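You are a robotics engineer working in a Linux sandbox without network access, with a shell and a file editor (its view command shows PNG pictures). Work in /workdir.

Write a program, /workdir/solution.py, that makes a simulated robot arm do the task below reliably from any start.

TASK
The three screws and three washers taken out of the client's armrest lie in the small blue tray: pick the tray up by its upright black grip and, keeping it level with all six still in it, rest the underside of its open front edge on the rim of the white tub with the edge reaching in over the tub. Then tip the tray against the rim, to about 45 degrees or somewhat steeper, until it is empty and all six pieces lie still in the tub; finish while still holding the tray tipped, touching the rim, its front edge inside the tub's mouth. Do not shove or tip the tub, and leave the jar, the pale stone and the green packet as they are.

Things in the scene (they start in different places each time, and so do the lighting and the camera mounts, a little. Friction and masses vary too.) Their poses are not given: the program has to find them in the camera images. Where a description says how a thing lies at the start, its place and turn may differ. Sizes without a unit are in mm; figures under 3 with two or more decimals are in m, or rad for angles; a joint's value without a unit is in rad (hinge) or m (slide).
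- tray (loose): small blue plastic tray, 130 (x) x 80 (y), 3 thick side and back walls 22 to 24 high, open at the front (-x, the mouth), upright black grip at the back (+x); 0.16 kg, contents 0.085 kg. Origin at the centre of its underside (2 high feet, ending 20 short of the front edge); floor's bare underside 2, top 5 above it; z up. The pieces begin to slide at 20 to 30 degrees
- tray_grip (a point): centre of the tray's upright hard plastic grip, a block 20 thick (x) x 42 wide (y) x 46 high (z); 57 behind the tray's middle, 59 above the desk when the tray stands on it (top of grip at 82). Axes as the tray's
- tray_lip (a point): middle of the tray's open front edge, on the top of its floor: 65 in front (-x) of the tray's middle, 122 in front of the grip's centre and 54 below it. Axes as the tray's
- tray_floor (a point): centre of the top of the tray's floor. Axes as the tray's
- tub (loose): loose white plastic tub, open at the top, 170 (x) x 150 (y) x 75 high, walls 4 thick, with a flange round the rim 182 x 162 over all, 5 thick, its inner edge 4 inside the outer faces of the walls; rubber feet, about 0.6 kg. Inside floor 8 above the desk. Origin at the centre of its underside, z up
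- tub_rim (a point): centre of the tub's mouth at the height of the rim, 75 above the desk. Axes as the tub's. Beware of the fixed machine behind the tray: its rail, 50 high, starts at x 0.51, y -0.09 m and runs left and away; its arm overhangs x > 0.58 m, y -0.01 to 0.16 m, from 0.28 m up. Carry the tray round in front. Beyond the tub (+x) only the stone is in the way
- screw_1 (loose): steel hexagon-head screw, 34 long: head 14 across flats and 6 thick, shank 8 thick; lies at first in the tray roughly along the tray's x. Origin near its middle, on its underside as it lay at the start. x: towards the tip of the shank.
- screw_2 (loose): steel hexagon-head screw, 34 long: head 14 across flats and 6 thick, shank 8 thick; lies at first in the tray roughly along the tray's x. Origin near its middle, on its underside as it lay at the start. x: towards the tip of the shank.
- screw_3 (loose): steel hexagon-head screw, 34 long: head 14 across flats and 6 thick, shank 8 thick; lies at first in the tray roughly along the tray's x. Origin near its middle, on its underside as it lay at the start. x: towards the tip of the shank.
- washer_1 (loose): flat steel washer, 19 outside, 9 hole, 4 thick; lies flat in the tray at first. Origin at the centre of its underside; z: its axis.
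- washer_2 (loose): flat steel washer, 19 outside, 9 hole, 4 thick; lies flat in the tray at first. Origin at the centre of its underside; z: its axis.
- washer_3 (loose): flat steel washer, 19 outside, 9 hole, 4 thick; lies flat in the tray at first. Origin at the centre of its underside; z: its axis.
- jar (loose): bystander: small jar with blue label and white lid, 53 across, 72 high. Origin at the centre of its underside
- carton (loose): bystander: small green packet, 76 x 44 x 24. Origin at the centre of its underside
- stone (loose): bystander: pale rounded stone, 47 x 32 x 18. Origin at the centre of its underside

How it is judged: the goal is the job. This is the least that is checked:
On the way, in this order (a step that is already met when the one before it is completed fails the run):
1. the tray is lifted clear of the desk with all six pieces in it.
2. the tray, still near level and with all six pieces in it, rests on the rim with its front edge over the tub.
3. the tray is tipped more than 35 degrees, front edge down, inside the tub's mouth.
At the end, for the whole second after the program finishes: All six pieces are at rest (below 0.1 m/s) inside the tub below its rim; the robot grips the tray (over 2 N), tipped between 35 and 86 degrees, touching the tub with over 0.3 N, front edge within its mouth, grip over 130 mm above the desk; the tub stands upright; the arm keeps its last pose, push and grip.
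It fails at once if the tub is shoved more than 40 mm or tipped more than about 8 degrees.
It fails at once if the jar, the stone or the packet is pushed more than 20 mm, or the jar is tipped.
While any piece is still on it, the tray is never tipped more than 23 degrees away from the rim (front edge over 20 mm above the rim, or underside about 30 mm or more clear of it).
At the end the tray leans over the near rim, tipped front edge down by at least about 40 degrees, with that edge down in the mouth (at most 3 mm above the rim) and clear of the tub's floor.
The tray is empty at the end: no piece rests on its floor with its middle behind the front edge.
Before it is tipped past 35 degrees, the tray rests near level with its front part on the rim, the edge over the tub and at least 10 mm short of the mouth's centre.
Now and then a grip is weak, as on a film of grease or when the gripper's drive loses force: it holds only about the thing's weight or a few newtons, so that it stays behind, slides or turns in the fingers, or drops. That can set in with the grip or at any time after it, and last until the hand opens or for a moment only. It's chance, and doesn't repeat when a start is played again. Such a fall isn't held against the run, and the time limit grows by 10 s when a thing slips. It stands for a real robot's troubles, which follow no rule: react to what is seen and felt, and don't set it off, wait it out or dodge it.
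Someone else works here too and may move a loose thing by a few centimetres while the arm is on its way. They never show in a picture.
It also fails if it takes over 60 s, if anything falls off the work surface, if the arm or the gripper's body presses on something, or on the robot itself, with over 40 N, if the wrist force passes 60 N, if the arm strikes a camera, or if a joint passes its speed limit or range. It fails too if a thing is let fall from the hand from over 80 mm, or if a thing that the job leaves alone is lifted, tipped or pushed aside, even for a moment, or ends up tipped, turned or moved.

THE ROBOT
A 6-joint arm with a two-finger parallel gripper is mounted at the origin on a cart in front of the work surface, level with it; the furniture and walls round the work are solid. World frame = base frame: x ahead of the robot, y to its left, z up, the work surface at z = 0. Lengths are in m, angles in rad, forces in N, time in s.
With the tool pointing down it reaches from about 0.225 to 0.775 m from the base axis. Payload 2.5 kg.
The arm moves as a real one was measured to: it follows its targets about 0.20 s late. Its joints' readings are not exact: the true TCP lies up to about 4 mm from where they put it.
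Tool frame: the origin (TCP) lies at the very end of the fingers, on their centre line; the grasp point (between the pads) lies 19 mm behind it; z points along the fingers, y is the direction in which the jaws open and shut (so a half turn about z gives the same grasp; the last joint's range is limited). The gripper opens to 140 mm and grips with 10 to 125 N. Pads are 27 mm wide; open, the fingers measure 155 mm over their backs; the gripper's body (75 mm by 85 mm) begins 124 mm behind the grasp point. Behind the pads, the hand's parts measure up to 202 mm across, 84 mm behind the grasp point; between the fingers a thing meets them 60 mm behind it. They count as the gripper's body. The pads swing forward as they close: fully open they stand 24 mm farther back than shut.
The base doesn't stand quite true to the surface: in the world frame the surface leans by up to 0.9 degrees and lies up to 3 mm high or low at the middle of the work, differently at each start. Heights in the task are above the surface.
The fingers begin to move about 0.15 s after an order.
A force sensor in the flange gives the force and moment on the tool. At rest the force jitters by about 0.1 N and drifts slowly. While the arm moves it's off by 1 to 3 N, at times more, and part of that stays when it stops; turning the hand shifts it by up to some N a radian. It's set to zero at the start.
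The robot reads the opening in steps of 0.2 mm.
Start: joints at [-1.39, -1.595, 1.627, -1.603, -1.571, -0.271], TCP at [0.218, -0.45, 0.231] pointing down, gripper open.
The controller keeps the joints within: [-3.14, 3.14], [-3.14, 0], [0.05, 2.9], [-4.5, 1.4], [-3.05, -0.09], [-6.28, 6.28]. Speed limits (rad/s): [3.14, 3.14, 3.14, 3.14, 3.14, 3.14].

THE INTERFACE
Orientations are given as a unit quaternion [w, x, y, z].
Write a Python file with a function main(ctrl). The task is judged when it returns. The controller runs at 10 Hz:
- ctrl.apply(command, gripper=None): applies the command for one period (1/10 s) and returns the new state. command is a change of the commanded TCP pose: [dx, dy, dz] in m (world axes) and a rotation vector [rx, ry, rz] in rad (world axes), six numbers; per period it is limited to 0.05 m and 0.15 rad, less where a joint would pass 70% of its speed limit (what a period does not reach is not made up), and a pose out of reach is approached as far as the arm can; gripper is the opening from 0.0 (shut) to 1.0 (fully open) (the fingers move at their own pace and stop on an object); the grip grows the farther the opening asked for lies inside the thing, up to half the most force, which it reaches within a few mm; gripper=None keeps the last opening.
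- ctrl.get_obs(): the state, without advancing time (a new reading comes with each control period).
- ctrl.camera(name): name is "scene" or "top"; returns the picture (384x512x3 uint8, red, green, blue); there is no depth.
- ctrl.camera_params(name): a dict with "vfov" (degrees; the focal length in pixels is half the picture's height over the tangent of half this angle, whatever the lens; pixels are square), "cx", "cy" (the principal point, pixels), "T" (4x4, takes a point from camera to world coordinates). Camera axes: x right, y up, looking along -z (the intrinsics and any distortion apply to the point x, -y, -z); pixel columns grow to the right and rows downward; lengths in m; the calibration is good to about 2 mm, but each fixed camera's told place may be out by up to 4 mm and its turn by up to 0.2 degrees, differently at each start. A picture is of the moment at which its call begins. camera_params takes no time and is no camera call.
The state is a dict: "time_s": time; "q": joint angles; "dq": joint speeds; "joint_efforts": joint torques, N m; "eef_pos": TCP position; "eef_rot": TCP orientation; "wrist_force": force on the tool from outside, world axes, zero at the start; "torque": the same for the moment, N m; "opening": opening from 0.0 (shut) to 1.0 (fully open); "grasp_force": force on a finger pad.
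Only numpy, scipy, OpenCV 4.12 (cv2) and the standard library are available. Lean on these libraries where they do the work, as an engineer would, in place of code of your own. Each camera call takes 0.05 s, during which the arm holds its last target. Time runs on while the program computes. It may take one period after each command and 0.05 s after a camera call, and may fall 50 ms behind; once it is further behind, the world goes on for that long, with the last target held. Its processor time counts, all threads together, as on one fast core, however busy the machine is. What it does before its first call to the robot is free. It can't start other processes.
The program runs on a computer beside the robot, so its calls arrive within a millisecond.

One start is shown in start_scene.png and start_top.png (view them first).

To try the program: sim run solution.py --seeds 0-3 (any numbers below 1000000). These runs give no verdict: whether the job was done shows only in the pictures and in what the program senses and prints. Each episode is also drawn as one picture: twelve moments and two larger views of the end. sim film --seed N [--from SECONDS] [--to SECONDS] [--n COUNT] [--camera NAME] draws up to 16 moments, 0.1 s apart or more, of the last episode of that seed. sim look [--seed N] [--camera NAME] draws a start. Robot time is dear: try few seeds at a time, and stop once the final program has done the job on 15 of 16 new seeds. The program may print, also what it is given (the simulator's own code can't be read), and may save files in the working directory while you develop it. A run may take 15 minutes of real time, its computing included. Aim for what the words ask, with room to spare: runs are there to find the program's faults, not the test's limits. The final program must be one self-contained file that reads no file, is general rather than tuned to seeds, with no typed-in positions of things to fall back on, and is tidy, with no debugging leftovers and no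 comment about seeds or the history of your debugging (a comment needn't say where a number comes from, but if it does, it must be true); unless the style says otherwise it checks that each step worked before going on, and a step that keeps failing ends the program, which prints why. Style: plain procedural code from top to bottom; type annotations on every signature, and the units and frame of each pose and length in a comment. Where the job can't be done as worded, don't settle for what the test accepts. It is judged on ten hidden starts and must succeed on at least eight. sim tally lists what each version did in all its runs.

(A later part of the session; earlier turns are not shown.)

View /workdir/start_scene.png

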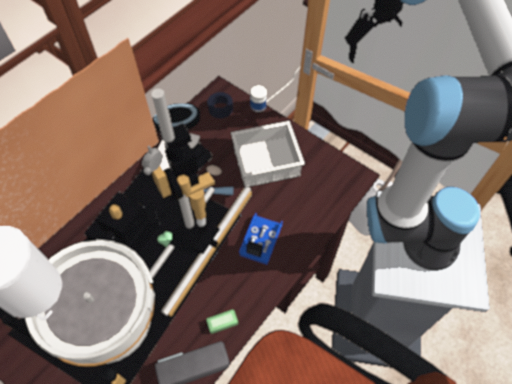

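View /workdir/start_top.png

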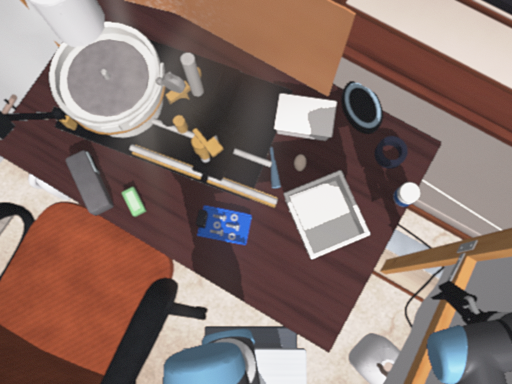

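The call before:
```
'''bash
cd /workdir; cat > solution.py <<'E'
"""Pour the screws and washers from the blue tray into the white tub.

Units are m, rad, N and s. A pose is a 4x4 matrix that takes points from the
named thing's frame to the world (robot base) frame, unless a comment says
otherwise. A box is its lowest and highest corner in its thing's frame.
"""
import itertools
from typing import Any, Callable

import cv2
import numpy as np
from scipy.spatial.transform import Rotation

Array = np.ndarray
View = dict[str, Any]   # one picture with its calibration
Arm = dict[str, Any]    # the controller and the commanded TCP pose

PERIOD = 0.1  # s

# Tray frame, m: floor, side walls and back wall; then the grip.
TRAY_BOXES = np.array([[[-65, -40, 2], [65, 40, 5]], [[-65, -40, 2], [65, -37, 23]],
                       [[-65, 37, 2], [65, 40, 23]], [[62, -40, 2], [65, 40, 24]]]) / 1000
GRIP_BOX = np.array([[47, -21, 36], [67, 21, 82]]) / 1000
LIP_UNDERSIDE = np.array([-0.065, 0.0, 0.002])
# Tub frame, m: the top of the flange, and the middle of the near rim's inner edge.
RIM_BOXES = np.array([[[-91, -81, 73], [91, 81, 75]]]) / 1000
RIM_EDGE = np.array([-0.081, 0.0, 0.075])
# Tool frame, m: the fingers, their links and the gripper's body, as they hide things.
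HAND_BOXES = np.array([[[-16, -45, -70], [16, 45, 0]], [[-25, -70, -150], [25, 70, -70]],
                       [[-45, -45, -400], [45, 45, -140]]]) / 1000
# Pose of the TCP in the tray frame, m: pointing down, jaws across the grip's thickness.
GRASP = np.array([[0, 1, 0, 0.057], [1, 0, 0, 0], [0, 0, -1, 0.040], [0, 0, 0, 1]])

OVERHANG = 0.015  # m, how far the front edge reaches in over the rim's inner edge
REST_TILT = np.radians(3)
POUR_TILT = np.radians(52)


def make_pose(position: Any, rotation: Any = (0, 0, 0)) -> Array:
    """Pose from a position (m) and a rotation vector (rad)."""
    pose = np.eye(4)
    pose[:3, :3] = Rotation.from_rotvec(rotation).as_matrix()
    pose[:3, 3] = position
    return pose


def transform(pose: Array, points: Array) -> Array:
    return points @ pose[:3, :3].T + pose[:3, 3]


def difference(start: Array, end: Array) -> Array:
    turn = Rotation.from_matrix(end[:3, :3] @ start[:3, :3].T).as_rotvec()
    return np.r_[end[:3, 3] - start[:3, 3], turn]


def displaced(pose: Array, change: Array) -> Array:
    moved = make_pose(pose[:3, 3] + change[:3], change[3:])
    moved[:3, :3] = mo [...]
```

```text
seed 0: ran (32.87 s, 0.07 s of it while the program computed)
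  peaks (forces smoothed over 0.04 s; joint_speed as a share of its limit): {'wrist_N': 7.71, 'joint_speed': 0.63}
  printed:
    tray [457.2 133.6   0. ] [121.5   0.    0. ] 179
    tray [446.4 130.4   0. ] [121.5   0.    0. ] 175
    tub [ 568.3 -243.2    0. ] [-7.1  0.   0. ] 293
    tub [ 559.1 -241.2    0. ] [-7.1  0.   0. ] 243
    tray hover [457.1 133.4   0. ] [121.6   0.    0. ] 123
    tray hover [447.4 129.6   0. ] [121.5   0.    0. ] 114
    tray low [457.1 133.4   0. ] [121.6   0.    0. ] 139
    tray low [448.2 128.1   0. ] [121.6   0.    0. ] 107
    tray gripped [457.1 133.5   0. ] [121.4   0.    0. ] 139
    tray gripped [448.2 128.2   0. ] [121.5   0.    0. ] 107
    tray lifted [456.6 133.6  20. ] [121.5   0.    0. ] 137
    tray lifted [447.8 129.3  20. ] [121.   0.   0.] 107
    expect [ 433.7 -226.    97.6] [172.9  -3.    0. ] 0
    tray over [ 432.8 -222.9   97.7] [ 1.714e+02 -3.000e+00  1.000e-01] 83
    tray over [ 425.  -223.3   98.1] [172.2  -3.    0. ] 108
    tub over [ 568.3 -243.2    0. ] [-7.2  0.   0. ] 203
    tub over [ 559.4 -241.2    0. ] [-6.9  0.   0. ] 188
    contact -0.002000000000000007 15.5667
    lift -0.004314670770673601
    /workdir/d/r_2980294.pkl 31.5667
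seed 0 drawn, picture: /workdir/pics/film_17_0.png
1 run
0.27 [ 218.38 -449.69  231.17] 0.0 F [-0.05 -0.38 -0.04] T [-0.03  0.01  0.01] op 140.1 gf 0.0 dz -0.19
0.37 [ 218.76 -448.40  231.05] 0.0 F [-0.40 -0.53 -0.29] T [-0.08  0.01  0.01] op 130.1 gf 0.0 dz -0.56
0.47 [ 220.06 -444.31  230.68] 0.0 F [-0.47 -0.82 -0.47] T [-0.09  0.04 -0.01] op 105.1 gf 0.0 dz -0.92
0.57 [ 222.68 -436.46  230.08] 0.0 F [-0.03 -0.57 -1.04] T [-0.09  0.03  0.00] op 80.2 gf 0.0 dz -1.27
0.67 [ 226.65 -424.47  229.16] 0.0 F [-0.05 -0.56  0.18] T [-0.10  0.03  0.01] op 60.5 gf 0.0 dz -1.60
0.77 [ 232.00 -408.39  228.00] 0.0 F [-0.61 -1.12  0.87] T [-0.09  0.00 -0.00] op 60.3 gf 0.0 dz -1.91
0.87 [ 238.74 -388.26  226.43] 0.0 F [ 0.67 -1.45 -0.58] T [-0.10 -0.02 -0.01] op 60.3 gf 0.0 dz -2.19
0.97 [ 246.69 -364.49  224.64] 0.0 F [ 0.61 -1.77 -0.66] T [-0.09 -0.04  0.01] op 60.3 gf 0.0 dz -2.43
1.07 [ 255.79 -337.38  222.52] 0.0 F [ 1.78 -0.37  0.02] T [-0.10 -0.06 -0.01] op 60.3 gf 0.0 dz -2.64
1.17 [ 265.89 -307.30  220.16] 0.0 F [ 2.80 -1.56 -0.65] T [-0.09 -0.07 -0.01] op 60.3 gf 0.0 dz -2.82
1.27 [ 276.81 -274.75  217.50] 0.0 F [ 2.82 -1.58 -0.26] T [-0.09 -0.09 -0.01] op 60.3 gf 0.0 dz -2.95
1.37 [ 288.41 -240.18  214.64] 0.0 F [ 3.50 -0.56 -0.73] T [-0.09 -0.11  0.01] op 60.3 gf 0.0 dz -3.04
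1.47 [ 300.44 -204.10  211.60] 0.0 F [ 4.39 -2.58 -0.31] T [-0.09 -0.15 -0.01] op 60.3 gf 0.0 dz -3.08
1.57 [ 312.72 -167.13  208.49] 0.0 F [ 4.33 -3.08 -0.12] T [-0.10 -0.16 -0.01] op 60.3 gf 0.0 dz -3.08
1.67 [ 325.00 -129.70  205.35] 0.0 F [ 5.95 -4.08 -0.01] T [-0.10 -0.18  0.00] op 60.3 gf 0.0 dz -3.04
1.77 [337.15 -92.42 202.26] 0.0 F [ 5.70 -3.13 -0.82] T [-0.14 -0.21  0.01] op 60.3 gf 0.0 dz -2.95
1.87 [348.92 -55.73 199.27] 0.0 F [ 6.74 -4.90 -0.22] T [-0.12 -0.22  0.00] op 60.3 gf 0.0 dz -2.82
1.97 [360.24 -20.17 196.41] 0.0 F [ 7.43 -6.07 -0.34] T [-0.14 -0.23  0.01] op 60.3 gf 0.0 dz -2.64
2.07 [ 370.95   13.75  193.74] 0.0 F [ 7.06 -6.65 -0.66] T [-0.16 -0.24  0.01] op 60.3 gf 0.0 dz -2.43
2.17 [ 380.90   45.66  191.21] 0.0 F [ 6.58 -6.61 -0.57] T [-0.17 -0.25  0.02] op 60.3 gf 0.0 dz -2.19
2.27 [ 389.99   75.01  188.87] 0.0 F [ 7.00 -6.83  0.41] T [-0.18 -0.26  0.02] op 60.3 gf 0.0 dz -1.91
2.37 [ 398.10  101.39  186.75] 0.0 F [ 6.75 -7.59 -0.64] T [-0.19 -0.27  0.02] op 60.3 gf 0.0 dz -1.60
2.47 [ 405.13  124.34  184.88] 0.0 F [ 7.44 -7.79 -0.13] T [-0.19 -0.27  0.03] op 60.3 gf 0.0 dz -1.27
2.57 [ 410.92  143.51  183.25] 0.0 F [ 7.55 -8.68  0.12] T [-0.20 -0.29  0.04] op 60.3 gf 0.0 dz -0.92
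2.67 [ 415.44  158.59  181.91] 0.0 F [ 7.28 -8.60 -0.41] T [-0.20 -0.27  0.03] op 60.3 gf 0.0 dz -0.56
2.77 [ 418.68  169.35  180.98] 0.0 F [ 7.87 -8.12 -0.74] T [-0.22 -0.28  0.03] op 60.3 gf 0.0 dz -0.19
2.87 [ 420.59  175.76  180.24] 0.0 F [ 7.14 -9.53  0.18] T [-0.25 -0.26  0.04] op 60.3 gf 0.0 dz -3.47
2.97 [ 421.54  178.74  178.15] 0.0 F [ 7.37 -9.21  1.03] T [-0.27 -0.26  0.05] op 60.3 gf 0.0 dz -9.71
3.07 [ 422.00  179.93  172.32] 0.0 F [ 7.46 -9.35  0.73] T [-0.29 -0.27  0.04] op 60.3 gf 0.0 dz -14.03
3.17 [ 422.23  180.40  162.18] 0.0 F [ 6.95 -9.50 -0.02] T [-0.31 -0.24  0.04] op 60.3 gf 0.0 dz -15.58
3.27 [ 422.31  180.58  149.15] 0.0 F [ 7.43 -9.54  0.62] T [-0.31 -0.24  0.05] op 60.3 gf 0.0 dz -14.03
3.37 [ 422.28  180.62  135.41] 0.0 F [  7.05 -10.36  -0.25] T [-0.33 -0.25  0.05] op 60.3 gf 0.0 dz -9.71
3.47 [ 422.14  180.61  123.64] 0.0 F [ 6.89 -9.24 -0.60] T [-0.30 -0.24  0.04] op 60.3 gf 0.0 dz -3.47
3.57 [ 421.99  180.60  116.00] 0.0 F [  7.17 -10.03  -0.57] T [-0.31 -0.24  0.04] op 60.3 gf 0.0 dz 0.00
3.67 [ 421.98  180.57  112.36] 0.0 F [ 7.21 -9.69 -0.48] T [-0.31 -0.25  0.04] op 60.3 gf 0.0 dz 0.00
3.87 [ 422.02  180.59  110.30] 0.0 F [ 7.20 -9.74 -0.13] T [-0.30 -0.25  0.05] op 60.3 gf 0.0 dz -1.19
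3.97 [ 422.02  180.61  109.40] 0.0 F [ 7.06 -9.62  0.03] T [-0.30 -0.25  0.05] op 60.3 gf 0.0 dz -3.50
4.07 [ 422.09  180.61  107.31] 0.0 F [ 7.16 -9.39  0.86] T [-0.29 -0.24  0.05] op 60.3 gf 0.0 dz -5.56
4.17 [ 422.07  180.64  103.33] 0.0 F [ 7.03 -9.84  0.27] T [-0.30 -0.25  0.04] op 60.3 gf 0.0 dz -7.25
4.27 [ 422.13  180.62   97.66] 0.0 F [ 7.44 -9.93  0.30] T [-0.31 -0.25  0.04] op 60.3 gf 0.0 dz -8.44
4.37 [ 422.14  180.63   90.45] 0.0 F [ 6.80 -9.52 -0.20] T [-0.30 -0.25  0.03] op 60.3 gf 0.0 dz -9.06
4.47 [ 422.16  180.64   82.26] 0.0 F [ 7.24 -9.28 -0.21] T [-0.31 -0.26  0.05] op 60.3 gf 0.0 dz -9.06
4.57 [ 422.14  180.61   73.54] 0.0 F [ 7.55 -9.52 -0.24] T [-0.30 -0.25  0.04] op 60.3 gf 0.0 dz -8.44
4.67 [ 422.11  180.63   64.94] 0.0 F [  7.17 -10.07  -0.55] T [-0.30 -0.23  0.05] op 60.3 gf 0.0 dz -7.25
4.77 [ 422.07  180.62   57.02] 0.0 F [  6.81 -10.12  -0.23] T [-0.31 -0.25  0.05] op 60.3 gf 0.0 dz -5.56
4.87 [ 422.02  180.61   50.34] 0.0 F [ 7.19 -9.90 -0.09] T [-0.31 -0.25  0.05] op 60.3 gf 0.0 dz -3.50
4.97 [ 422.01  180.58   45.39] 0.0 F [ 7.25 -9.58 -0.06] T [-0.31 -0.25  0.05] op 60.3 gf 0.0 dz -1.19
5.07 [ 421.95  180.59   42.30] 0.0 F [ 7.28 -9.88 -0.43] T [-0.32 -0.24  0.05] op 60.3 gf 0.0 dz 0.00
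5.17 [ 421.96  180.60   40.91] 0.0 F [  6.90 -10.21  -0.10] T [-0.31 -0.24  0.05] op 60.3 gf 0.0 dz 0.00
5.37 [ 421.97  180.60   40.13] 0.0 F [ 7.39 -9.67  0.20] T [-0.31 -0.24  0.06] op 60.3 gf 0.0 dz 0.00
5.47 [ 421.96  180.60   40.02] 0.0 F [ 7.15 -9.59  0.07] T [-0.32 -0.25  0.05] op 50.3 gf 0.0 dz 0.00
5.57 [ 422.00  180.60   40.03] 0.0 F [ 7.07 -9.84  0.11] T [-0.31 -0.26  0.04] op 25.3 gf 0.0 dz 0.00
5.67 [ 422.18  180.52   40.20] 0.0 F [  6.61 -10.45   3.76] T [-0.61 -0.05  0.07] op 18.7 gf 60.8 dz 0.00
5.77 [ 422.18  180.54   40.23] 0.0 F [  6.63 -10.44   3.34] T [-0.59 -0.04  0.06] op 18.7 gf 60.8 dz 0.00
5.87 [ 422.16  180.55   40.21] 0.0 F [  6.59 -10.39   3.74] T [-0.59 -0.05  0.07] op 18.7 gf 60.8 dz 0.00
5.97 [ 422.17  180.50   40.21] 0.0 F [  6.54 -10.62   3.70] T [-0.59 -0.04  0.06] op 18.7 gf 60.8 dz 0.00
6.07 [ 422.19  180.50   40.24] 0.0 F [  6.64 -10.45   3.80] T [-0.60 -0.04  0.06] op 18.7 gf 60.8 dz 0.00
6.17 [ 422.20  180.52   40.23] 0.0 F [  6.36 -10.37   3.71] T [-0.59 -0.04  0.07] op 18.7 gf 60.8 dz 0.00
6.27 [ 422.20  180.50   40.23] 0.0 F [  6.65 -10.67   3.55] T [-0.59 -0.04  0.07] op 18.7 gf 60.8 dz 0.00
6.47 [ 422.16  180.53   40.26] 0.0 F [  7.18 -10.34   1.57] T [-0.56 -0.28  0.06] op 18.7 gf 60.7 dz 0.99
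6.57 [ 421.79  180.59   40.48] 0.0 F [ 6.91 -9.81 -2.88] T [-0.21 -0.19  0.05] op 18.7 gf 60.8 dz 2.77
6.67 [ 421.76  180.59   42.06] 0.0 F [ 7.41 -9.56 -2.83] T [-0.21 -0.20  0.04] op 18.7 gf 60.8 dz 4.01
6.77 [ 421.79  180.60   44.94] 0.0 F [ 7.07 -9.73 -3.04] T [-0.22 -0.20  0.05] op 18.7 gf 60.8 dz 4.45
6.87 [ 421.79  180.61   48.64] 0.0 F [ 7.09 -9.31 -2.62] T [-0.20 -0.19  0.04] op 18.7 gf 60.8 dz 4.01
6.97 [ 421.84  180.60   52.54] 0.0 F [ 6.93 -9.73 -2.67] T [-0.22 -0.20  0.04] op 18.7 gf 60.8 dz 2.77
7.07 [ 421.86  180.61   55.92] 0.0 F [ 7.04 -9.60 -2.47] T [-0.22 -0.20  0.05] op 18.7 gf 60.8 dz 0.99
7.17 [ 421.87  180.61   58.13] 0.0 F [ 7.27 -9.25 -2.13] T [-0.22 -0.22  0.05] op 18.7 gf 60.8 dz 0.00
7.27 [ 421.88  180.60   59.21] 0.0 F [ 7.03 -9.29 -2.84] T [-0.22 -0.20  0.05] op 18.7 gf 60.8 dz 0.00
7.37 [ 421.82  180.61   59.60] 0.0 F [ 7.27 -9.40 -2.93] T [-0.22 -0.20  0.05] op 18.7 gf 60.8 dz 0.00
7.47 [ 421.83  180.62   59.75] 0.0 F [ 7.38 -9.82 -2.88] T [-0.23 -0.21  0.05] op 18.7 gf 60.8 dz 0.00
7.67 [ 421.75  180.62   59.92] 0.0 F [ 7.45 -9.47 -3.42] T [-0.22 -0.21  0.05] op 18.7 gf 60.8 dz 1.96
7.77 [ 421.72  180.59   60.98] 0.1 F [ 7.47 -9.42 -3.29] T [-0.21 -0.22  0.06] op 18.7 gf 60.8 dz 5.68
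7.87 [ 421.73  180.59   64.35] 0.1 F [ 7.43 -9.53 -3.03] T [-0.22 -0.21  0.06] op 18.7 gf 60.8 dz 8.85
7.97 [ 421.75  180.60   70.53] 0.1 F [ 7.04 -9.66 -3.15] T [-0.22 -0.21  0.03] op 18.7 gf 60.8 dz 11.15
8.07 [ 421.85  180.62   79.36] 0.1 F [ 6.92 -9.17 -3.07] T [-0.22 -0.20  0.03] op 18.7 gf 60.8 dz 12.36
8.17 [ 421.97  180.62   90.13] 0.0 F [ 6.65 -9.62 -2.79] T [-0.22 -0.20  0.05] op 18.7 gf 60.8 dz 12.36
8.27 [ 422.06  180.64  101.80] 0.0 F [ 7.32 -9.36 -2.82] T [-0.22 -0.20  0.05] op 18.7 gf 60.8 dz 11.15
8.37 [ 422.11  180.63  113.29] 0.0 F [  7.06 -10.21  -2.80] T [-0.23 -0.22  0.06] op 18.7 gf 60.8 dz 8.85
8.47 [ 422.12  180.66  123.46] 0.0 F [ 6.96 -9.74 -2.38] T [-0.23 -0.23  0.05] op 18.7 gf 60.8 dz 5.68
8.57 [ 422.09  180.67  131.31] 0.0 F [ 7.50 -9.58 -2.42] T [-0.22 -0.21  0.06] op 18.7 gf 60.8 dz 1.96
8.67 [ 422.06  180.50  136.17] 0.0 F [ 7.08 -9.80 -2.60] T [-0.21 -0.21  0.04] op 18.7 gf 60.8 dz 0.00
8.77 [ 421.84  179.74  138.43] 0.0 F [ 7.64 -9.15 -2.78] T [-0.16 -0.21  0.04] op 18.7 gf 60.8 dz 0.01
8.87 [ 421.48  177.15  139.28] 0.1 F [ 7.06 -8.83 -2.92] T [-0.14 -0.21  0.04] op 18.7 gf 60.8 dz 0.01
8.97 [ 420.99  172.11  139.67] 0.1 F [ 6.90 -9.39 -2.11] T [-0.15 -0.21  0.05] op 18.7 gf 60.8 dz 0.01
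9.07 [ 420.13  164.48  139.71] 0.2 F [ 6.91 -9.04 -2.46] T [-0.14 -0.22  0.04] op 18.7 gf 60.8 dz 0.02
9.17 [ 419.13  154.22  139.85] 0.2 F [ 7.50 -8.49 -2.64] T [-0.14 -0.22  0.04] op 18.7 gf 60.8 dz 0.02
9.27 [ 417.89  141.42  139.92] 0.3 F [ 7.86 -8.11 -2.38] T [-0.14 -0.21  0.04] op 18.7 gf 60.8 dz 0.02
9.37 [ 416.42  126.29  140.00] 0.4 F [ 7.35 -7.85 -2.74] T [-0.12 -0.22  0.04] op 18.7 gf 60.8 dz 0.03
9.47 [ 414.66  109.08  140.00] 0.6 F [ 7.55 -8.12 -2.50] T [-0.14 -0.22  0.04] op 18.7 gf 60.8 dz 0.03
9.57 [ 412.75   89.98  140.02] 0.7 F [ 7.54 -7.45 -2.41] T [-0.13 -0.22  0.03] op 18.7 gf 60.8 dz 0.03
9.67 [ 410.65   69.28  140.04] 0.9 F [ 7.22 -7.48 -1.96] T [-0.15 -0.23  0.03] op 18.7 gf 60.8 dz 0.03
9.77 [ 408.43   47.33  140.07] 1.1 F [ 6.65 -6.08 -2.43] T [-0.14 -0.22  0.03] op 18.7 gf 60.8 dz 0.03
9.87 [ 406.09   24.39  140.12] 1.2 F [ 6.56 -6.24 -3.12] T [-0.14 -0.22  0.03] op 18.7 gf 60.8 dz 0.03
9.97 [ 403.63    0.88  140.12] 1.4 F [ 5.52 -5.30 -3.59] T [-0.14 -0.22  0.02] op 18.7 gf 60.8 dz 0.03
10.07 [401.12 -22.96 140.14] 1.6 F [ 6.83 -4.85 -3.35] T [-0.15 -0.24  0.02] op 18.7 gf 60.8 dz 0.03
10.17 [398.60 -46.71 140.21] 1.8 F [ 5.96 -3.99 -3.14] T [-0.14 -0.24  0.01] op 18.7 gf 60.8 dz 0.03
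10.27 [396.06 -70.07 140.18] 1.9 F [ 5.54 -4.66 -3.24] T [-0.15 -0.24  0.01] op 18.7 gf 60.8 dz 0.03
10.37 [393.64 -92.75 140.27] 2.1 F [ 6.01 -4.76 -3.26] T [-0.15 -0.23  0.01] op 18.7 gf 60.8 dz 0.03
10.47 [ 391.23 -114.29  140.30] 2.3 F [ 6.44 -3.31 -2.70] T [-0.15 -0.23  0.01] op 18.7 gf 60.8 dz 0.03
10.57 [ 388.95 -134.48  140.29] 2.4 F [ 5.58 -4.14 -2.65] T [-0.15 -0.23  0.02] op 18.7 gf 60.8 dz 0.02
10.67 [ 386.86 -153.04  140.34] 2.6 F [ 5.96 -3.72 -1.89] T [-0.14 -0.24  0.01] op 18.7 gf 60.8 dz 0.02
10.77 [ 384.99 -169.62  140.38] 2.7 F [ 4.53 -3.42 -2.42] T [-0.16 -0.23  0.00] op 18.7 gf 60.8 dz 0.02
10.87 [ 383.31 -184.01  140.37] 2.8 F [ 4.35 -3.39 -2.86] T [-0.15 -0.22  0.01] op 18.7 gf 60.8 dz 0.01
10.97 [ 381.93 -196.00  140.37] 2.9 F [ 4.99 -2.58 -2.92] T [-0.15 -0.23  0.01] op 18.7 gf 60.8 dz 0.01
11.07 [ 380.83 -205.49  140.39] 2.9 F [ 4.78 -2.56 -3.15] T [-0.15 -0.21  0.01] op 18.7 gf 60.8 dz 0.01
11.17 [ 380.01 -212.16  140.35] 3.0 F [ 3.84 -2.40 -3.09] T [-0.15 -0.20  0.00] op 18.7 gf 60.8 dz 0.00
11.27 [ 379.53 -216.14  140.39] 3.0 F [ 4.11 -2.39 -2.73] T [-0.13 -0.20  0.00] op 18.7 gf 60.8 dz 0.00
11.37 [ 379.33 -217.98  140.34] 3.0 F [ 4.02 -2.24 -2.80] T [-0.10 -0.22  0.00] op 18.7 gf 60.8 dz 0.00
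11.47 [ 379.24 -218.70  140.39] 3.0 F [ 4.17 -2.02 -3.11] T [-0.08 -0.21 -0.00] op 18.7 gf 60.8 dz 0.00
11.57 [ 379.19 -218.96  140.34] 3.0 F [ 4.41 -1.84 -2.87] T [-0.08 -0.21  0.00] op 18.7 gf 60.8 dz 0.00
11.77 [ 379.20 -219.13  140.33] 3.0 F [ 4.39 -2.04 -2.81] T [-0.06 -0.23 -0.00] op 18.7 gf 60.8 dz -0.95
11.87 [ 379.22 -219.14  139.83] 3.0 F [ 4.13 -2.16 -2.60] T [-0.07 -0.23 -0.00] op 18.7 gf 60.8 dz -2.50
11.97 [ 379.25 -219.14  138.38] 3.0 F [ 4.56 -1.98 -2.76] T [-0.07 -0.23  0.00] op 18.7 gf 60.8 dz -3.09
12.07 [ 379.22 -219.15  136.08] 3.0 F [ 4.75 -2.46 -2.76] T [-0.09 -0.22  0.01] op 18.7 gf 60.8 dz -2.50
12.17 [ 379.17 -219.13  133.59] 3.0 F [ 4.37 -2.27 -2.98] T [-0.07 -0.22  0.00] op 18.7 gf 60.8 dz -0.95
12.27 [ 379.19 -219.10  131.83] 3.0 F [ 4.05 -2.30 -2.80] T [-0.07 -0.22  0.01] op 18.7 gf 60.8 dz 0.00
12.37 [ 379.16 -219.12  130.95] 3.0 F [ 4.41 -2.00 -2.57] T [-0.07 -0.21  0.00] op 18.7 gf 60.8 dz 0.00
12.47 [ 379.18 -219.11  130.58] 3.0 F [ 4.23 -1.85 -2.48] T [-0.07 -0.21 -0.00] op 18.7 gf 60.8 dz 0.00
12.57 [ 379.19 -219.11  130.46] 3.0 F [ 4.39 -1.94 -2.65] T [-0.07 -0.23 -0.00] op 18.7 gf 60.8 dz 0.00
12.67 [ 379.18 -219.15  130.41] 3.0 F [ 4.13 -2.19 -2.47] T [-0.07 -0.22  0.00] op 18.7 gf 60.8 dz 0.00
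12.77 [ 379.17 -219.13  130.39] 3.0 F [ 4.43 -2.18 -2.43] T [-0.08 -0.22  0.00] op 18.7 gf 60.8 dz 0.00
12.87 [ 379.19 -219.12  130.37] 3.0 F [ 4.31 -2.15 -2.39] T [-0.07 -0.23  0.00] op 18.7 gf 60.8 dz -0.50
12.97 [ 379.21 -219.14  130.15] 3.0 F [ 4.42 -2.33 -2.22] T [-0.08 -0.22 -0.01] op 18.7 gf 60.8 dz -0.50
13.07 [ 379.20 -219.13  129.76] 3.0 F [ 4.73 -2.04 -2.40] T [-0.09 -0.22 -0.00] op 18.7 gf 60.8 dz -0.50
13.17 [ 379.19 -219.13  129.26] 3.0 F [ 4.38 -1.95 -2.23] T [-0.09 -0.23  0.00] op 18.7 gf 60.8 dz -0.50
13.27 [ 379.18 -219.11  128.78] 3.0 F [ 4.29 -2.18 -2.61] T [-0.09 -0.21  0.00] op 18.7 gf 60.8 dz -0.50
13.37 [ 379.20 -219.13  128.32] 3.0 F [ 4.18 -2.22 -2.45] T [-0.09 -0.22  0.01] op 18.7 gf 60.8 dz -0.50
13.47 [ 379.19 -219.14  127.81] 3.0 F [ 4.07 -2.00 -2.62] T [-0.08 -0.21  0.00] op 18.7 gf 60.8 dz -0.50
13.57 [ 379.18 -219.10  127.29] 3.0 F [ 3.90 -2.10 -2.53] T [-0.07 -0.21 -0.00] op 18.7 gf 60.8 dz -0.50
13.67 [ 379.16 -219.15  126.80] 3.0 F [ 4.44 -2.23 -2.61] T [-0.07 -0.21  0.00] op 18.7 gf 60.8 dz -0.50
13.77 [ 379.19 -219.10  126.31] 3.0 F [ 4.34 -2.21 -2.39] T [-0.07 -0.23 -0.01] op 18.7 gf 60.8 dz -0.50
13.87 [ 379.16 -219.11  125.79] 3.0 F [ 4.22 -2.22 -2.33] T [-0.07 -0.22  0.00] op 18.7 gf 60.8 dz -0.50
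< truncated lines 158-190 >
...F [ 3.35 -1.85 -1.57] T [ 0.03 -0.19  0.01] op 18.7 gf 61.0 dz 1.42
17.37 [ 383.47 -219.69  126.29] 8.1 F [ 3.46 -2.04 -2.10] T [-0.01 -0.26  0.00] op 18.7 gf 61.0 dz 1.36
17.47 [ 384.23 -219.79  127.67] 9.0 F [ 3.46 -2.43 -2.28] T [-0.04 -0.27  0.01] op 18.7 gf 61.0 dz 1.33
17.57 [ 385.00 -219.88  129.04] 9.8 F [ 3.13 -1.34 -3.13] T [-0.02 -0.28 -0.01] op 18.7 gf 61.0 dz 1.31
17.67 [ 385.82 -219.98  130.42] 10.6 F [ 2.73 -1.86 -2.05] T [-0.02 -0.26  0.00] op 18.7 gf 61.0 dz 1.26
17.77 [ 386.65 -220.10  131.71] 11.4 F [ 2.74 -1.63 -1.92] T [-0.01 -0.31 -0.01] op 18.7 gf 61.0 dz 1.29
17.87 [ 387.57 -220.24  133.06] 12.3 F [ 3.46 -1.74 -1.73] T [-0.06 -0.45  0.01] op 18.7 gf 61.1 dz 1.29
17.97 [ 388.49 -220.40  134.36] 13.1 F [ 3.63 -1.86 -1.33] T [-0.10 -0.58 -0.00] op 18.7 gf 61.1 dz 1.28
18.07 [ 389.42 -220.48  135.64] 13.9 F [ 3.74 -1.42 -1.12] T [-0.12 -0.67 -0.00] op 18.7 gf 61.1 dz 1.28
18.17 [ 390.32 -220.60  136.93] 14.7 F [ 3.91 -1.86 -1.60] T [-0.13 -0.75  0.01] op 18.7 gf 61.1 dz 1.28
18.27 [ 391.31 -220.76  138.25] 15.6 F [ 3.75 -2.05 -1.40] T [-0.15 -0.80  0.02] op 18.7 gf 61.2 dz 1.24
18.37 [ 392.28 -220.91  139.55] 16.4 F [ 3.72 -2.36 -0.44] T [-0.18 -0.82 -0.00] op 18.7 gf 61.2 dz 1.24
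18.47 [ 393.26 -221.04  140.85] 17.2 F [ 4.03 -2.10 -0.69] T [-0.16 -0.85  0.02] op 18.7 gf 61.2 dz 1.26
18.57 [ 394.24 -221.18  142.10] 18.0 F [ 3.72 -1.73  0.01] T [-0.17 -0.90  0.01] op 18.7 gf 61.3 dz 1.24
18.67 [ 395.30 -221.31  143.37] 18.9 F [ 3.60 -1.98 -0.46] T [-0.15 -0.90  0.02] op 18.7 gf 61.3 dz 1.25
18.77 [ 396.32 -221.41  144.61] 19.7 F [ 3.69 -2.02  0.13] T [-0.17 -0.92  0.01] op 18.7 gf 61.3 dz 1.22
18.87 [ 397.32 -221.57  145.82] 20.5 F [ 3.92 -2.09 -1.69] T [-0.16 -0.96  0.02] op 18.7 gf 61.2 dz 1.22
18.97 [ 398.36 -221.63  146.98] 21.4 F [ 3.79 -1.79 -2.02] T [-0.12 -1.05  0.01] op 18.7 gf 61.2 dz 1.13
19.07 [ 399.43 -221.77  148.16] 22.2 F [ 3.70 -2.16 -1.86] T [-0.12 -1.07  0.00] op 18.7 gf 61.4 dz 1.11
19.17 [ 400.56 -221.90  149.30] 23.0 F [ 3.86 -1.76 -1.19] T [-0.11 -1.02  0.00] op 18.7 gf 61.6 dz 1.10
19.27 [ 401.68 -222.06  150.44] 23.9 F [ 3.44 -1.93 -1.25] T [-0.13 -1.06  0.00] op 18.7 gf 61.7 dz 1.11
19.37 [ 402.80 -222.21  151.57] 24.7 F [ 3.36 -2.31 -1.31] T [-0.15 -1.08  0.01] op 18.7 gf 61.7 dz 1.09
19.47 [ 403.96 -222.39  152.70] 25.5 F [ 3.49 -2.07 -0.61] T [-0.15 -1.11  0.01] op 18.7 gf 61.7 dz 1.07
19.57 [ 405.14 -222.52  153.77] 26.3 F [ 4.13 -2.15 -0.22] T [-0.14 -1.14  0.00] op 18.7 gf 61.8 dz 1.08
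19.67 [ 406.35 -222.67  154.89] 27.2 F [ 3.60 -1.64 -0.42] T [-0.15 -1.16  0.00] op 18.7 gf 61.8 dz 1.08
19.77 [ 407.55 -222.86  155.97] 28.0 F [ 4.00 -2.11 -0.13] T [-0.16 -1.18  0.01] op 18.7 gf 61.8 dz 1.05
19.87 [ 408.77 -222.97  157.02] 28.8 F [ 3.65 -2.57 -0.47] T [-0.16 -1.21  0.01] op 18.7 gf 61.8 dz 1.04
19.97 [ 410.00 -223.13  158.08] 29.7 F [ 4.02 -2.36  0.06] T [-0.18 -1.24  0.01] op 18.7 gf 61.8 dz 1.01
20.07 [ 411.25 -223.29  159.11] 30.5 F [ 4.27 -2.00 -0.55] T [-0.16 -1.27  0.01] op 18.7 gf 61.8 dz 1.01
20.17 [ 412.55 -223.45  160.14] 31.3 F [ 3.96 -2.26 -0.13] T [-0.18 -1.30  0.01] op 18.7 gf 61.8 dz 0.97
20.27 [ 413.81 -223.60  161.11] 32.1 F [ 4.06 -2.30 -0.47] T [-0.19 -1.34  0.01] op 18.7 gf 61.8 dz 0.97
20.37 [ 415.11 -223.79  162.11] 33.0 F [ 3.77 -2.62 -0.03] T [-0.20 -1.37  0.01] op 18.7 gf 61.8 dz 0.94
20.47 [ 416.41 -223.95  163.06] 33.8 F [ 4.05 -2.32 -0.51] T [-0.19 -1.40  0.01] op 18.7 gf 61.8 dz 0.93
20.57 [ 417.74 -224.10  164.04] 34.6 F [ 4.08 -2.09 -0.58] T [-0.20 -1.41  0.01] op 18.7 gf 61.8 dz 0.90
20.67 [ 419.07 -224.27  164.95] 35.5 F [ 4.26 -1.96 -0.85] T [-0.21 -1.46  0.01] op 18.7 gf 61.8 dz 0.87
20.77 [ 420.40 -224.42  165.80] 36.3 F [ 3.68 -1.96 -0.52] T [-0.20 -1.46  0.02] op 18.7 gf 61.8 dz 0.84
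20.87 [ 421.77 -224.60  166.70] 37.1 F [ 3.98 -2.14 -0.73] T [-0.22 -1.49  0.01] op 18.7 gf 61.8 dz 0.84
20.97 [ 423.17 -224.78  167.54] 37.9 F [ 4.20 -2.32 -0.96] T [-0.22 -1.53  0.02] op 18.7 gf 61.8 dz 0.81
21.07 [ 424.52 -224.96  168.37] 38.8 F [ 4.10 -2.31 -0.64] T [-0.22 -1.55  0.02] op 18.7 gf 61.8 dz 0.78
21.17 [ 425.92 -225.11  169.14] 39.6 F [ 4.14 -2.04 -0.55] T [-0.23 -1.57  0.01] op 18.7 gf 61.8 dz 0.77
21.27 [ 427.35 -225.28  169.93] 40.4 F [ 4.26 -1.94 -0.72] T [-0.22 -1.61  0.02] op 18.7 gf 61.8 dz 0.75
21.37 [ 428.75 -225.49  170.71] 41.3 F [ 3.90 -2.00 -0.70] T [-0.21 -1.64  0.02] op 18.7 gf 61.8 dz 0.72
21.47 [ 430.19 -225.67  171.46] 42.1 F [ 3.77 -2.22 -1.38] T [-0.23 -1.67  0.02] op 18.7 gf 61.8 dz 0.70
21.57 [ 431.63 -225.82  172.15] 42.9 F [ 4.26 -1.75 -1.60] T [-0.24 -1.70  0.02] op 18.7 gf 61.8 dz 0.66
21.67 [ 433.09 -226.02  172.84] 43.8 F [ 4.10 -1.82 -1.61] T [-0.24 -1.71  0.02] op 18.7 gf 61.8 dz 0.63
21.77 [ 434.55 -226.19  173.51] 44.6 F [ 4.28 -1.49 -0.79] T [-0.22 -1.68  0.03] op 18.7 gf 61.8 dz 0.60
21.87 [ 436.03 -226.36  174.16] 45.4 F [ 4.27 -2.12 -0.07] T [-0.22 -1.65  0.02] op 18.7 gf 61.9 dz 0.61
21.97 [ 437.52 -226.54  174.81] 46.2 F [ 3.69 -1.85 -0.48] T [-0.21 -1.61  0.03] op 18.7 gf 61.9 dz 0.62
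22.07 [ 439.00 -226.72  175.42] 47.1 F [ 4.12 -2.13 -0.09] T [-0.20 -1.56  0.05] op 18.7 gf 61.8 dz 0.58
22.17 [ 440.47 -226.89  176.04] 47.9 F [ 3.47 -2.02 -0.66] T [-0.21 -1.51  0.05] op 18.7 gf 61.9 dz 0.58
22.27 [ 441.97 -227.10  176.59] 48.8 F [ 3.36 -1.84 -0.41] T [-0.19 -1.48  0.05] op 18.7 gf 62.0 dz 0.53
22.37 [ 443.47 -227.27  177.18] 49.6 F [ 3.28 -1.28 -0.41] T [-0.18 -1.42  0.06] op 18.7 gf 62.0 dz 0.52
22.47 [ 444.99 -227.49  177.76] 50.4 F [ 2.81 -1.89 -0.67] T [-0.17 -1.35  0.06] op 18.7 gf 62.0 dz 0.50
22.57 [ 446.42 -227.66  178.25] 51.2 F [ 3.40 -2.31  0.74] T [-0.15 -1.14  0.08] op 18.7 gf 62.0 dz 0.00
22.67 [ 447.24 -227.75  178.51] 51.7 F [ 3.11 -2.40  1.58] T [-0.11 -0.91  0.08] op 18.7 gf 62.0 dz 0.00
22.77 [ 447.57 -227.83  178.65] 51.8 F [ 3.17 -2.17  1.15] T [-0.13 -1.01  0.08] op 18.7 gf 62.1 dz 0.00
22.87 [ 447.71 -227.81  178.69] 51.9 F [ 3.63 -1.77  0.75] T [-0.15 -1.09  0.07] op 18.7 gf 62.1 dz 0.00
22.97 [ 447.76 -227.80  178.73] 52.0 F [ 3.05 -2.28  0.41] T [-0.14 -1.12  0.08] op 18.7 gf 62.1 dz 0.00
23.07 [ 447.76 -227.82  178.75] 52.0 F [ 2.93 -2.17  0.43] T [-0.15 -1.14  0.08] op 18.7 gf 62.1 dz 0.00
23.17 [ 447.75 -227.82  178.77] 52.0 F [ 3.24 -2.07  0.38] T [-0.16 -1.15  0.08] op 18.7 gf 62.1 dz 0.00
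23.27 [ 447.77 -227.83  178.75] 52.0 F [ 3.38 -2.11  0.19] T [-0.17 -1.18  0.07] op 18.7 gf 62.1 dz 0.00
23.37 [ 447.77 -227.85  178.71] 52.0 F [ 3.46 -2.11  0.59] T [-0.18 -1.23  0.09] op 18.7 gf 62.1 dz 0.00
23.47 [ 447.81 -227.82  178.74] 52.0 F [ 3.35 -2.28  0.22] T [-0.19 -1.24  0.09] op 18.7 gf 62.1 dz 0.00
23.67 [ 447.79 -227.83  178.77] 52.0 F [ 3.12 -2.20 -0.42] T [-0.21 -1.34  0.10] op 18.7 gf 62.1 dz 0.50
23.77 [ 447.81 -227.81  178.87] 52.0 F [ 2.86 -2.14 -2.21] T [-0.25 -1.67  0.09] op 18.7 gf 61.9 dz 0.00
23.87 [ 447.82 -227.83  178.91] 52.0 F [ 2.61 -1.96 -3.20] T [-0.27 -1.87  0.10] op 18.7 gf 61.8 dz 0.00
23.97 [ 447.84 -227.83  178.92] 52.0 F [ 2.70 -2.04 -3.54] T [-0.29 -1.94  0.10] op 18.7 gf 61.8 dz 0.00
24.07 [ 447.86 -227.79  178.94] 52.0 F [ 2.62 -2.09 -3.61] T [-0.30 -2.00  0.11] op 18.7 gf 61.8 dz 0.00
24.17 [ 447.83 -227.82  178.96] 52.0 F [ 2.67 -2.08 -4.00] T [-0.29 -2.03  0.08] op 18.7 gf 61.8 dz 0.50
24.27 [ 447.86 -227.78  179.13] 52.0 F [ 2.40 -2.01 -4.74] T [-0.31 -2.13  0.07] op 18.7 gf 61.7 dz 0.00
24.37 [ 447.84 -227.78  179.22] 52.0 F [ 2.24 -1.87 -5.22] T [-0.32 -2.15  0.05] op 18.7 gf 61.6 dz 0.00
24.47 [ 447.81 -227.80  179.31] 52.0 F [ 2.16 -2.11 -5.28] T [-0.32 -2.17  0.05] op 18.7 gf 61.6 dz 0.00
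24.57 [ 447.82 -227.77  179.31] 52.0 F [ 2.16 -2.02 -5.45] T [-0.31 -2.17  0.05] op 18.7 gf 61.6 dz 0.00
24.67 [ 447.82 -227.79  179.37] 52.0 F [ 1.96 -1.97 -5.52] T [-0.30 -2.16  0.04] op 18.7 gf 61.6 dz 0.50
24.77 [ 447.78 -227.79  179.58] 52.0 F [ 1.52 -2.04 -5.61] T [-0.29 -2.06  0.03] op 18.7 gf 61.6 dz 0.00
24.87 [ 447.77 -227.77  179.73] 52.0 F [ 1.45 -1.98 -5.73] T [-0.28 -2.02  0.03] op 18.7 gf 61.5 dz 0.00
24.97 [ 447.78 -227.77  179.83] 52.0 F [ 1.41 -1.72 -5.45] T [-0.28 -2.03  0.02] op 18.7 gf 61.5 dz 0.00
25.07 [ 447.79 -227.75  179.82] 52.0 F [ 1.55 -1.72 -5.54] T [-0.28 -2.03  0.03] op 18.7 gf 61.5 dz 0.00
25.17 [ 447.74 -227.76  179.86] 52.0 F [ 1.45 -1.83 -5.87] T [-0.28 -2.04  0.03] op 18.7 gf 61.5 dz 0.50
25.27 [ 447.77 -227.78  180.05] 52.0 F [ 1.46 -2.10 -5.84] T [-0.28 -2.03  0.03] op 18.7 gf 61.5 dz 0.00
25.37 [ 447.78 -227.74  180.23] 52.0 F [ 1.33 -1.86 -5.71] T [-0.29 -2.04  0.03] op 18.7 gf 61.5 dz 0.00
25.47 [ 447.77 -227.75  180.28] 52.0 F [ 1.56 -1.88 -5.65] T [-0.28 -2.04  0.02] op 18.7 gf 61.5 dz 0.00
25.57 [ 447.77 -227.75  180.34] 52.0 F [ 1.57 -2.04 -5.98] T [-0.28 -2.04  0.03] op 18.7 gf 61.5 dz 0.00
25.67 [ 447.76 -227.75  180.41] 52.0 F [ 1.61 -1.96 -5.62] T [-0.28 -2.04  0.01] op 18.7 gf 61.5 dz 0.50
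25.77 [ 447.75 -227.75  180.56] 52.0 F [ 1.57 -1.94 -5.41] T [-0.29 -2.03  0.02] op 18.7 gf 61.5 dz 0.00
25.87 [ 447.76 -227.78  180.69] 52.0 F [ 1.36 -1.87 -5.45] T [-0.29 -2.04  0.02] op 18.7 gf 61.5 dz 0.00
25.97 [ 447.77 -227.78  180.81] 52.0 F [ 1.28 -1.92 -5.33] T [-0.28 -2.03  0.03] op 18.7 gf 61.5 dz 0.00
26.07 [ 447.77 -227.77  180.82] 52.0 F [ 1.52 -2.02 -5.30] T [-0.28 -2.04  0.03] op 18.7 gf 61.5 dz 0.00
26.17 [ 447.74 -227.78  180.84] 52.0 F [ 1.33 -1.85 -5.36] T [-0.28 -2.03  0.03] op 18.7 gf 61.5 dz 0.50
26.27 [ 447.75 -227.79  181.06] 52.0 F [ 1.44 -2.05 -5.53] T [-0.28 -2.03  0.03] op 18.7 gf 61.5 dz 0.00
26.37 [ 447.75 -227.74  181.20] 52.0 F [ 1.42 -2.16 -5.57] T [-0.28 -2.04  0.02] op 18.7 gf 61.5 dz 0.00
26.47 [ 447.75 -227.78  181.34] 52.0 F [ 1.64 -2.00 -5.56] T [-0.29 -2.03  0.04] op 18.7 gf 61.5 dz 0.00
26.57 [ 447.77 -227.73  181.33] 52.0 F [ 1.34 -2.05 -5.52] T [-0.28 -2.03  0.03] op 18.7 gf 61.5 dz 0.00
26.67 [ 447.75 -227.75  181.32] 52.0 F [ 1.47 -1.98 -5.73] T [-0.29 -2.03  0.03] op 18.7 gf 61.5 dz 0.50
26.77 [ 447.78 -227.78  181.55] 52.0 F [ 1.58 -2.22 -5.81] T [-0.28 -2.04  0.03] op 18.7 gf 61.5 dz 0.00
26.87 [ 447.77 -227.75  181.71] 52.0 F [ 1.26 -2.20 -5.74] T [-0.29 -2.04  0.03] op 18.7 gf 61.5 dz 0.00
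26.97 [ 447.77 -227.76  181.81] 52.0 F [ 1.36 -2.00 -5.68] T [-0.27 -2.04  0.02] op 18.7 gf 61.5 dz 0.00
27.07 [ 447.76 -227.76  181.80] 52.0 F [ 1.48 -2.20 -5.78] T [-0.29 -2.04  0.03] op 18.7 gf 61.5 dz 0.00
27.17 [ 447.76 -227.72  181.89] 52.0 F [ 1.42 -2.13 -5.81] T [-0.29 -2.03  0.03] op 18.7 gf 61.5 dz 0.50
27.27 [ 447.75 -227.76  182.07] 52.0 F [ 1.54 -1.90 -5.58] T [-0.30 -2.03  0.04] op 18.7 gf 61.5 dz 0.00
27.37 [ 447.78 -227.75  182.24] 52.0 F [ 1.73 -2.10 -5.91] T [-0.28 -2.03  0.02] op 18.7 gf 61.5 dz 0.00
27.47 [ 447.76 -227.78  182.32] 52.0 F [ 1.55 -2.00 -5.69] T [-0.29 -2.05  0.02] op 18.7 gf 61.5 dz 0.00
27.57 [ 447.76 -227.75  182.32] 52.0 F [ 1.66 -2.14 -5.54] T [-0.29 -2.05  0.03] op 18.7 gf 61.5 dz 0.00
27.67 [ 447.79 -227.76  182.29] 52.0 F [ 1.44 -2.02 -5.69] T [-0.28 -2.04  0.03] op 18.7 gf 61.5 dz -0.50
27.77 [ 447.76 -227.77  182.12] 52.0 F [ 1.75 -1.84 -5.67] T [-0.28 -2.03  0.03] op 18.7 gf 61.5 dz 0.00
27.87 [ 447.76 -227.76  181.93] 52.0 F [ 1.42 -2.18 -5.65] T [-0.29 -2.04  0.02] op 18.7 gf 61.5 dz 0.00
27.97 [ 447.77 -227.77  181.84] 52.0 F [ 1.31 -2.11 -5.86] T [-0.28 -2.04  0.03] op 18.7 gf 61.5 dz 0.00
28.07 [ 447.77 -227.76  181.83] 52.0 F [ 1.58 -2.15 -5.77] T [-0.28 -2.04  0.03] op 18.7 gf 61.5 dz 0.00
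28.17 [ 447.78 -227.75  181.82] 52.0 F [ 1.63 -1.82 -5.45] T [-0.28 -2.03  0.02] op 18.7 gf 61.5 dz -0.50
28.27 [ 447.76 -227.77  181.62] 52.0 F [ 1.44 -1.83 -5.96] T [-0.28 -2.05  0.03] op 18.7 gf 61.5 dz 0.00
28.37 [ 447.77 -227.75  181.46] 52.0 F [ 1.35 -1.99 -5.56] T [-0.28 -2.03  0.02] op 18.7 gf 61.5 dz 0.00
28.47 [ 447.76 -227.75  181.37] 52.0 F [ 1.68 -1.88 -5.48] T [-0.29 -2.05  0.03] op 18.7 gf 61.5 dz 0.00
28.57 [ 447.78 -227.78  181.35] 52.0 F [ 1.64 -2.04 -5.56] T [-0.29 -2.04  0.03] op 18.7 gf 61.5 dz 0.00
28.67 [ 447.77 -227.76  181.31] 52.0 F [ 1.75 -1.91 -5.82] T [-0.28 -2.04  0.02] op 18.7 gf 61.5 dz -0.50
28.77 [ 447.76 -227.76  181.09] 52.0 F [ 1.56 -2.01 -5.56] T [-0.28 -2.04  0.02] op 18.7 gf 61.5 dz 0.00
28.87 [ 447.77 -227.76  180.98] 52.0 F [ 1.65 -1.59 -5.44] T [-0.28 -2.04  0.02] op 18.7 gf 61.5 dz 0.00
28.97 [ 447.77 -227.75  180.87] 52.0 F [ 1.76 -1.81 -5.48] T [-0.27 -2.04  0.03] op 18.7 gf 61.5 dz 0.00
29.07 [ 447.74 -227.76  180.85] 52.0 F [ 1.49 -2.10 -5.43] T [-0.28 -2.04  0.03] op 18.7 gf 61.5 dz 0.00
29.17 [ 447.78 -227.76  180.81] 52.0 F [ 1.57 -2.02 -5.59] T [-0.28 -2.03  0.02] op 18.7 gf 61.5 dz -0.50
29.27 [ 447.78 -227.75  180.61] 52.0 F [ 1.64 -1.89 -5.48] T [-0.28 -2.05  0.03] op 18.7 gf 61.5 dz 0.00
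29.37 [ 447.77 -227.75  180.47] 52.0 F [ 1.63 -1.87 -5.41] T [-0.28 -2.04  0.02] op 18.7 gf 61.5 dz 0.00
29.47 [ 447.78 -227.75  180.36] 52.0 F [ 1.60 -1.72 -5.27] T [-0.29 -2.04  0.03] op 18.7 gf 61.5 dz 0.00
29.57 [ 447.77 -227.79  180.37] 52.0 F [ 1.53 -2.07 -5.61] T [-0.28 -2.04  0.03] op 18.7 gf 61.5 dz 0.00
29.67 [ 447.78 -227.75  180.32] 52.0 F [ 1.62 -1.86 -5.71] T [-0.29 -2.04  0.02] op 18.7 gf 61.5 dz -0.50
29.77 [ 447.79 -227.77  180.14] 52.0 F [ 1.70 -1.76 -5.70] T [-0.28 -2.05  0.02] op 18.7 gf 61.5 dz 0.00
29.87 [ 447.78 -227.75  179.94] 52.0 F [ 1.54 -1.76 -5.48] T [-0.28 -2.04  0.02] op 18.7 gf 61.5 dz 0.00
29.97 [ 447.78 -227.73  179.90] 52.0 F [ 1.73 -1.50 -5.39] T [-0.27 -2.03  0.03] op 18.7 gf 61.5 dz 0.00
30.07 [ 447.75 -227.73  179.85] 52.0 F [ 1.64 -1.83 -5.57] T [-0.27 -2.03  0.02] op 18.7 gf 61.5 dz 0.00
30.17 [ 447.79 -227.75  179.80] 52.0 F [ 1.84 -1.85 -5.56] T [-0.28 -2.04  0.03] op 18.7 gf 61.5 dz -0.50
30.27 [ 447.74 -227.79  179.63] 52.0 F [ 1.96 -1.69 -5.04] T [-0.28 -2.04  0.03] op 18.7 gf 61.5 dz 0.00
30.37 [ 447.80 -227.75  179.48] 52.0 F [ 2.11 -1.79 -4.50] T [-0.28 -2.02  0.03] op 18.7 gf 61.6 dz 0.00
30.47 [ 447.81 -227.80  179.42] 52.0 F [ 2.44 -1.66 -4.71] T [-0.29 -2.03  0.03] op 18.7 gf 61.6 dz 0.00
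30.57 [ 447.80 -227.80  179.42] 52.0 F [ 2.26 -1.87 -4.53] T [-0.29 -2.03  0.03] op 18.7 gf 61.6 dz 0.00
30.67 [ 447.80 -227.78  179.35] 52.0 F [ 2.45 -1.89 -4.35] T [-0.29 -2.03  0.04] op 18.7 gf 61.6 dz -0.50
30.77 [ 447.82 -227.82  179.22] 52.0 F [ 2.65 -1.96 -3.50] T [-0.28 -1.94  0.03] op 18.7 gf 61.7 dz 0.00
30.87 [ 447.81 -227.80  179.06] 52.0 F [ 2.97 -1.91 -2.46] T [-0.25 -1.82  0.05] op 18.7 gf 61.7 dz 0.00
30.97 [ 447.81 -227.80  179.05] 52.0 F [ 3.04 -1.83 -2.52] T [-0.24 -1.74  0.04] op 18.7 gf 61.8 dz 0.00
31.07 [ 447.81 -227.79  179.05] 52.0 F [ 3.11 -1.91 -2.16] T [-0.23 -1.74  0.05] op 18.7 gf 61.8 dz 0.00
31.17 [ 447.79 -227.80  179.01] 52.0 F [ 3.05 -2.01 -1.95] T [-0.23 -1.70  0.06] op 18.7 gf 61.8 dz -0.50
31.27 [ 447.80 -227.79  178.87] 52.0 F [ 3.50 -2.08 -0.81] T [-0.20 -1.49  0.06] op 18.7 gf 61.9 dz 0.00
31.37 [ 447.80 -227.80  178.79] 52.0 F [ 3.57 -2.05  0.40] T [-0.17 -1.29  0.06] op 18.7 gf 62.0 dz 0.00
31.47 [ 447.79 -227.83  178.78] 52.0 F [ 3.46 -1.86  0.70] T [-0.15 -1.23  0.06] op 18.7 gf 62.0 dz 0.00
31.57 [ 447.79 -227.80  178.75] 52.0 F [ 3.69 -2.16  1.05] T [-0.14 -1.20  0.05] op 18.7 gf 62.0 dz 0.00
```

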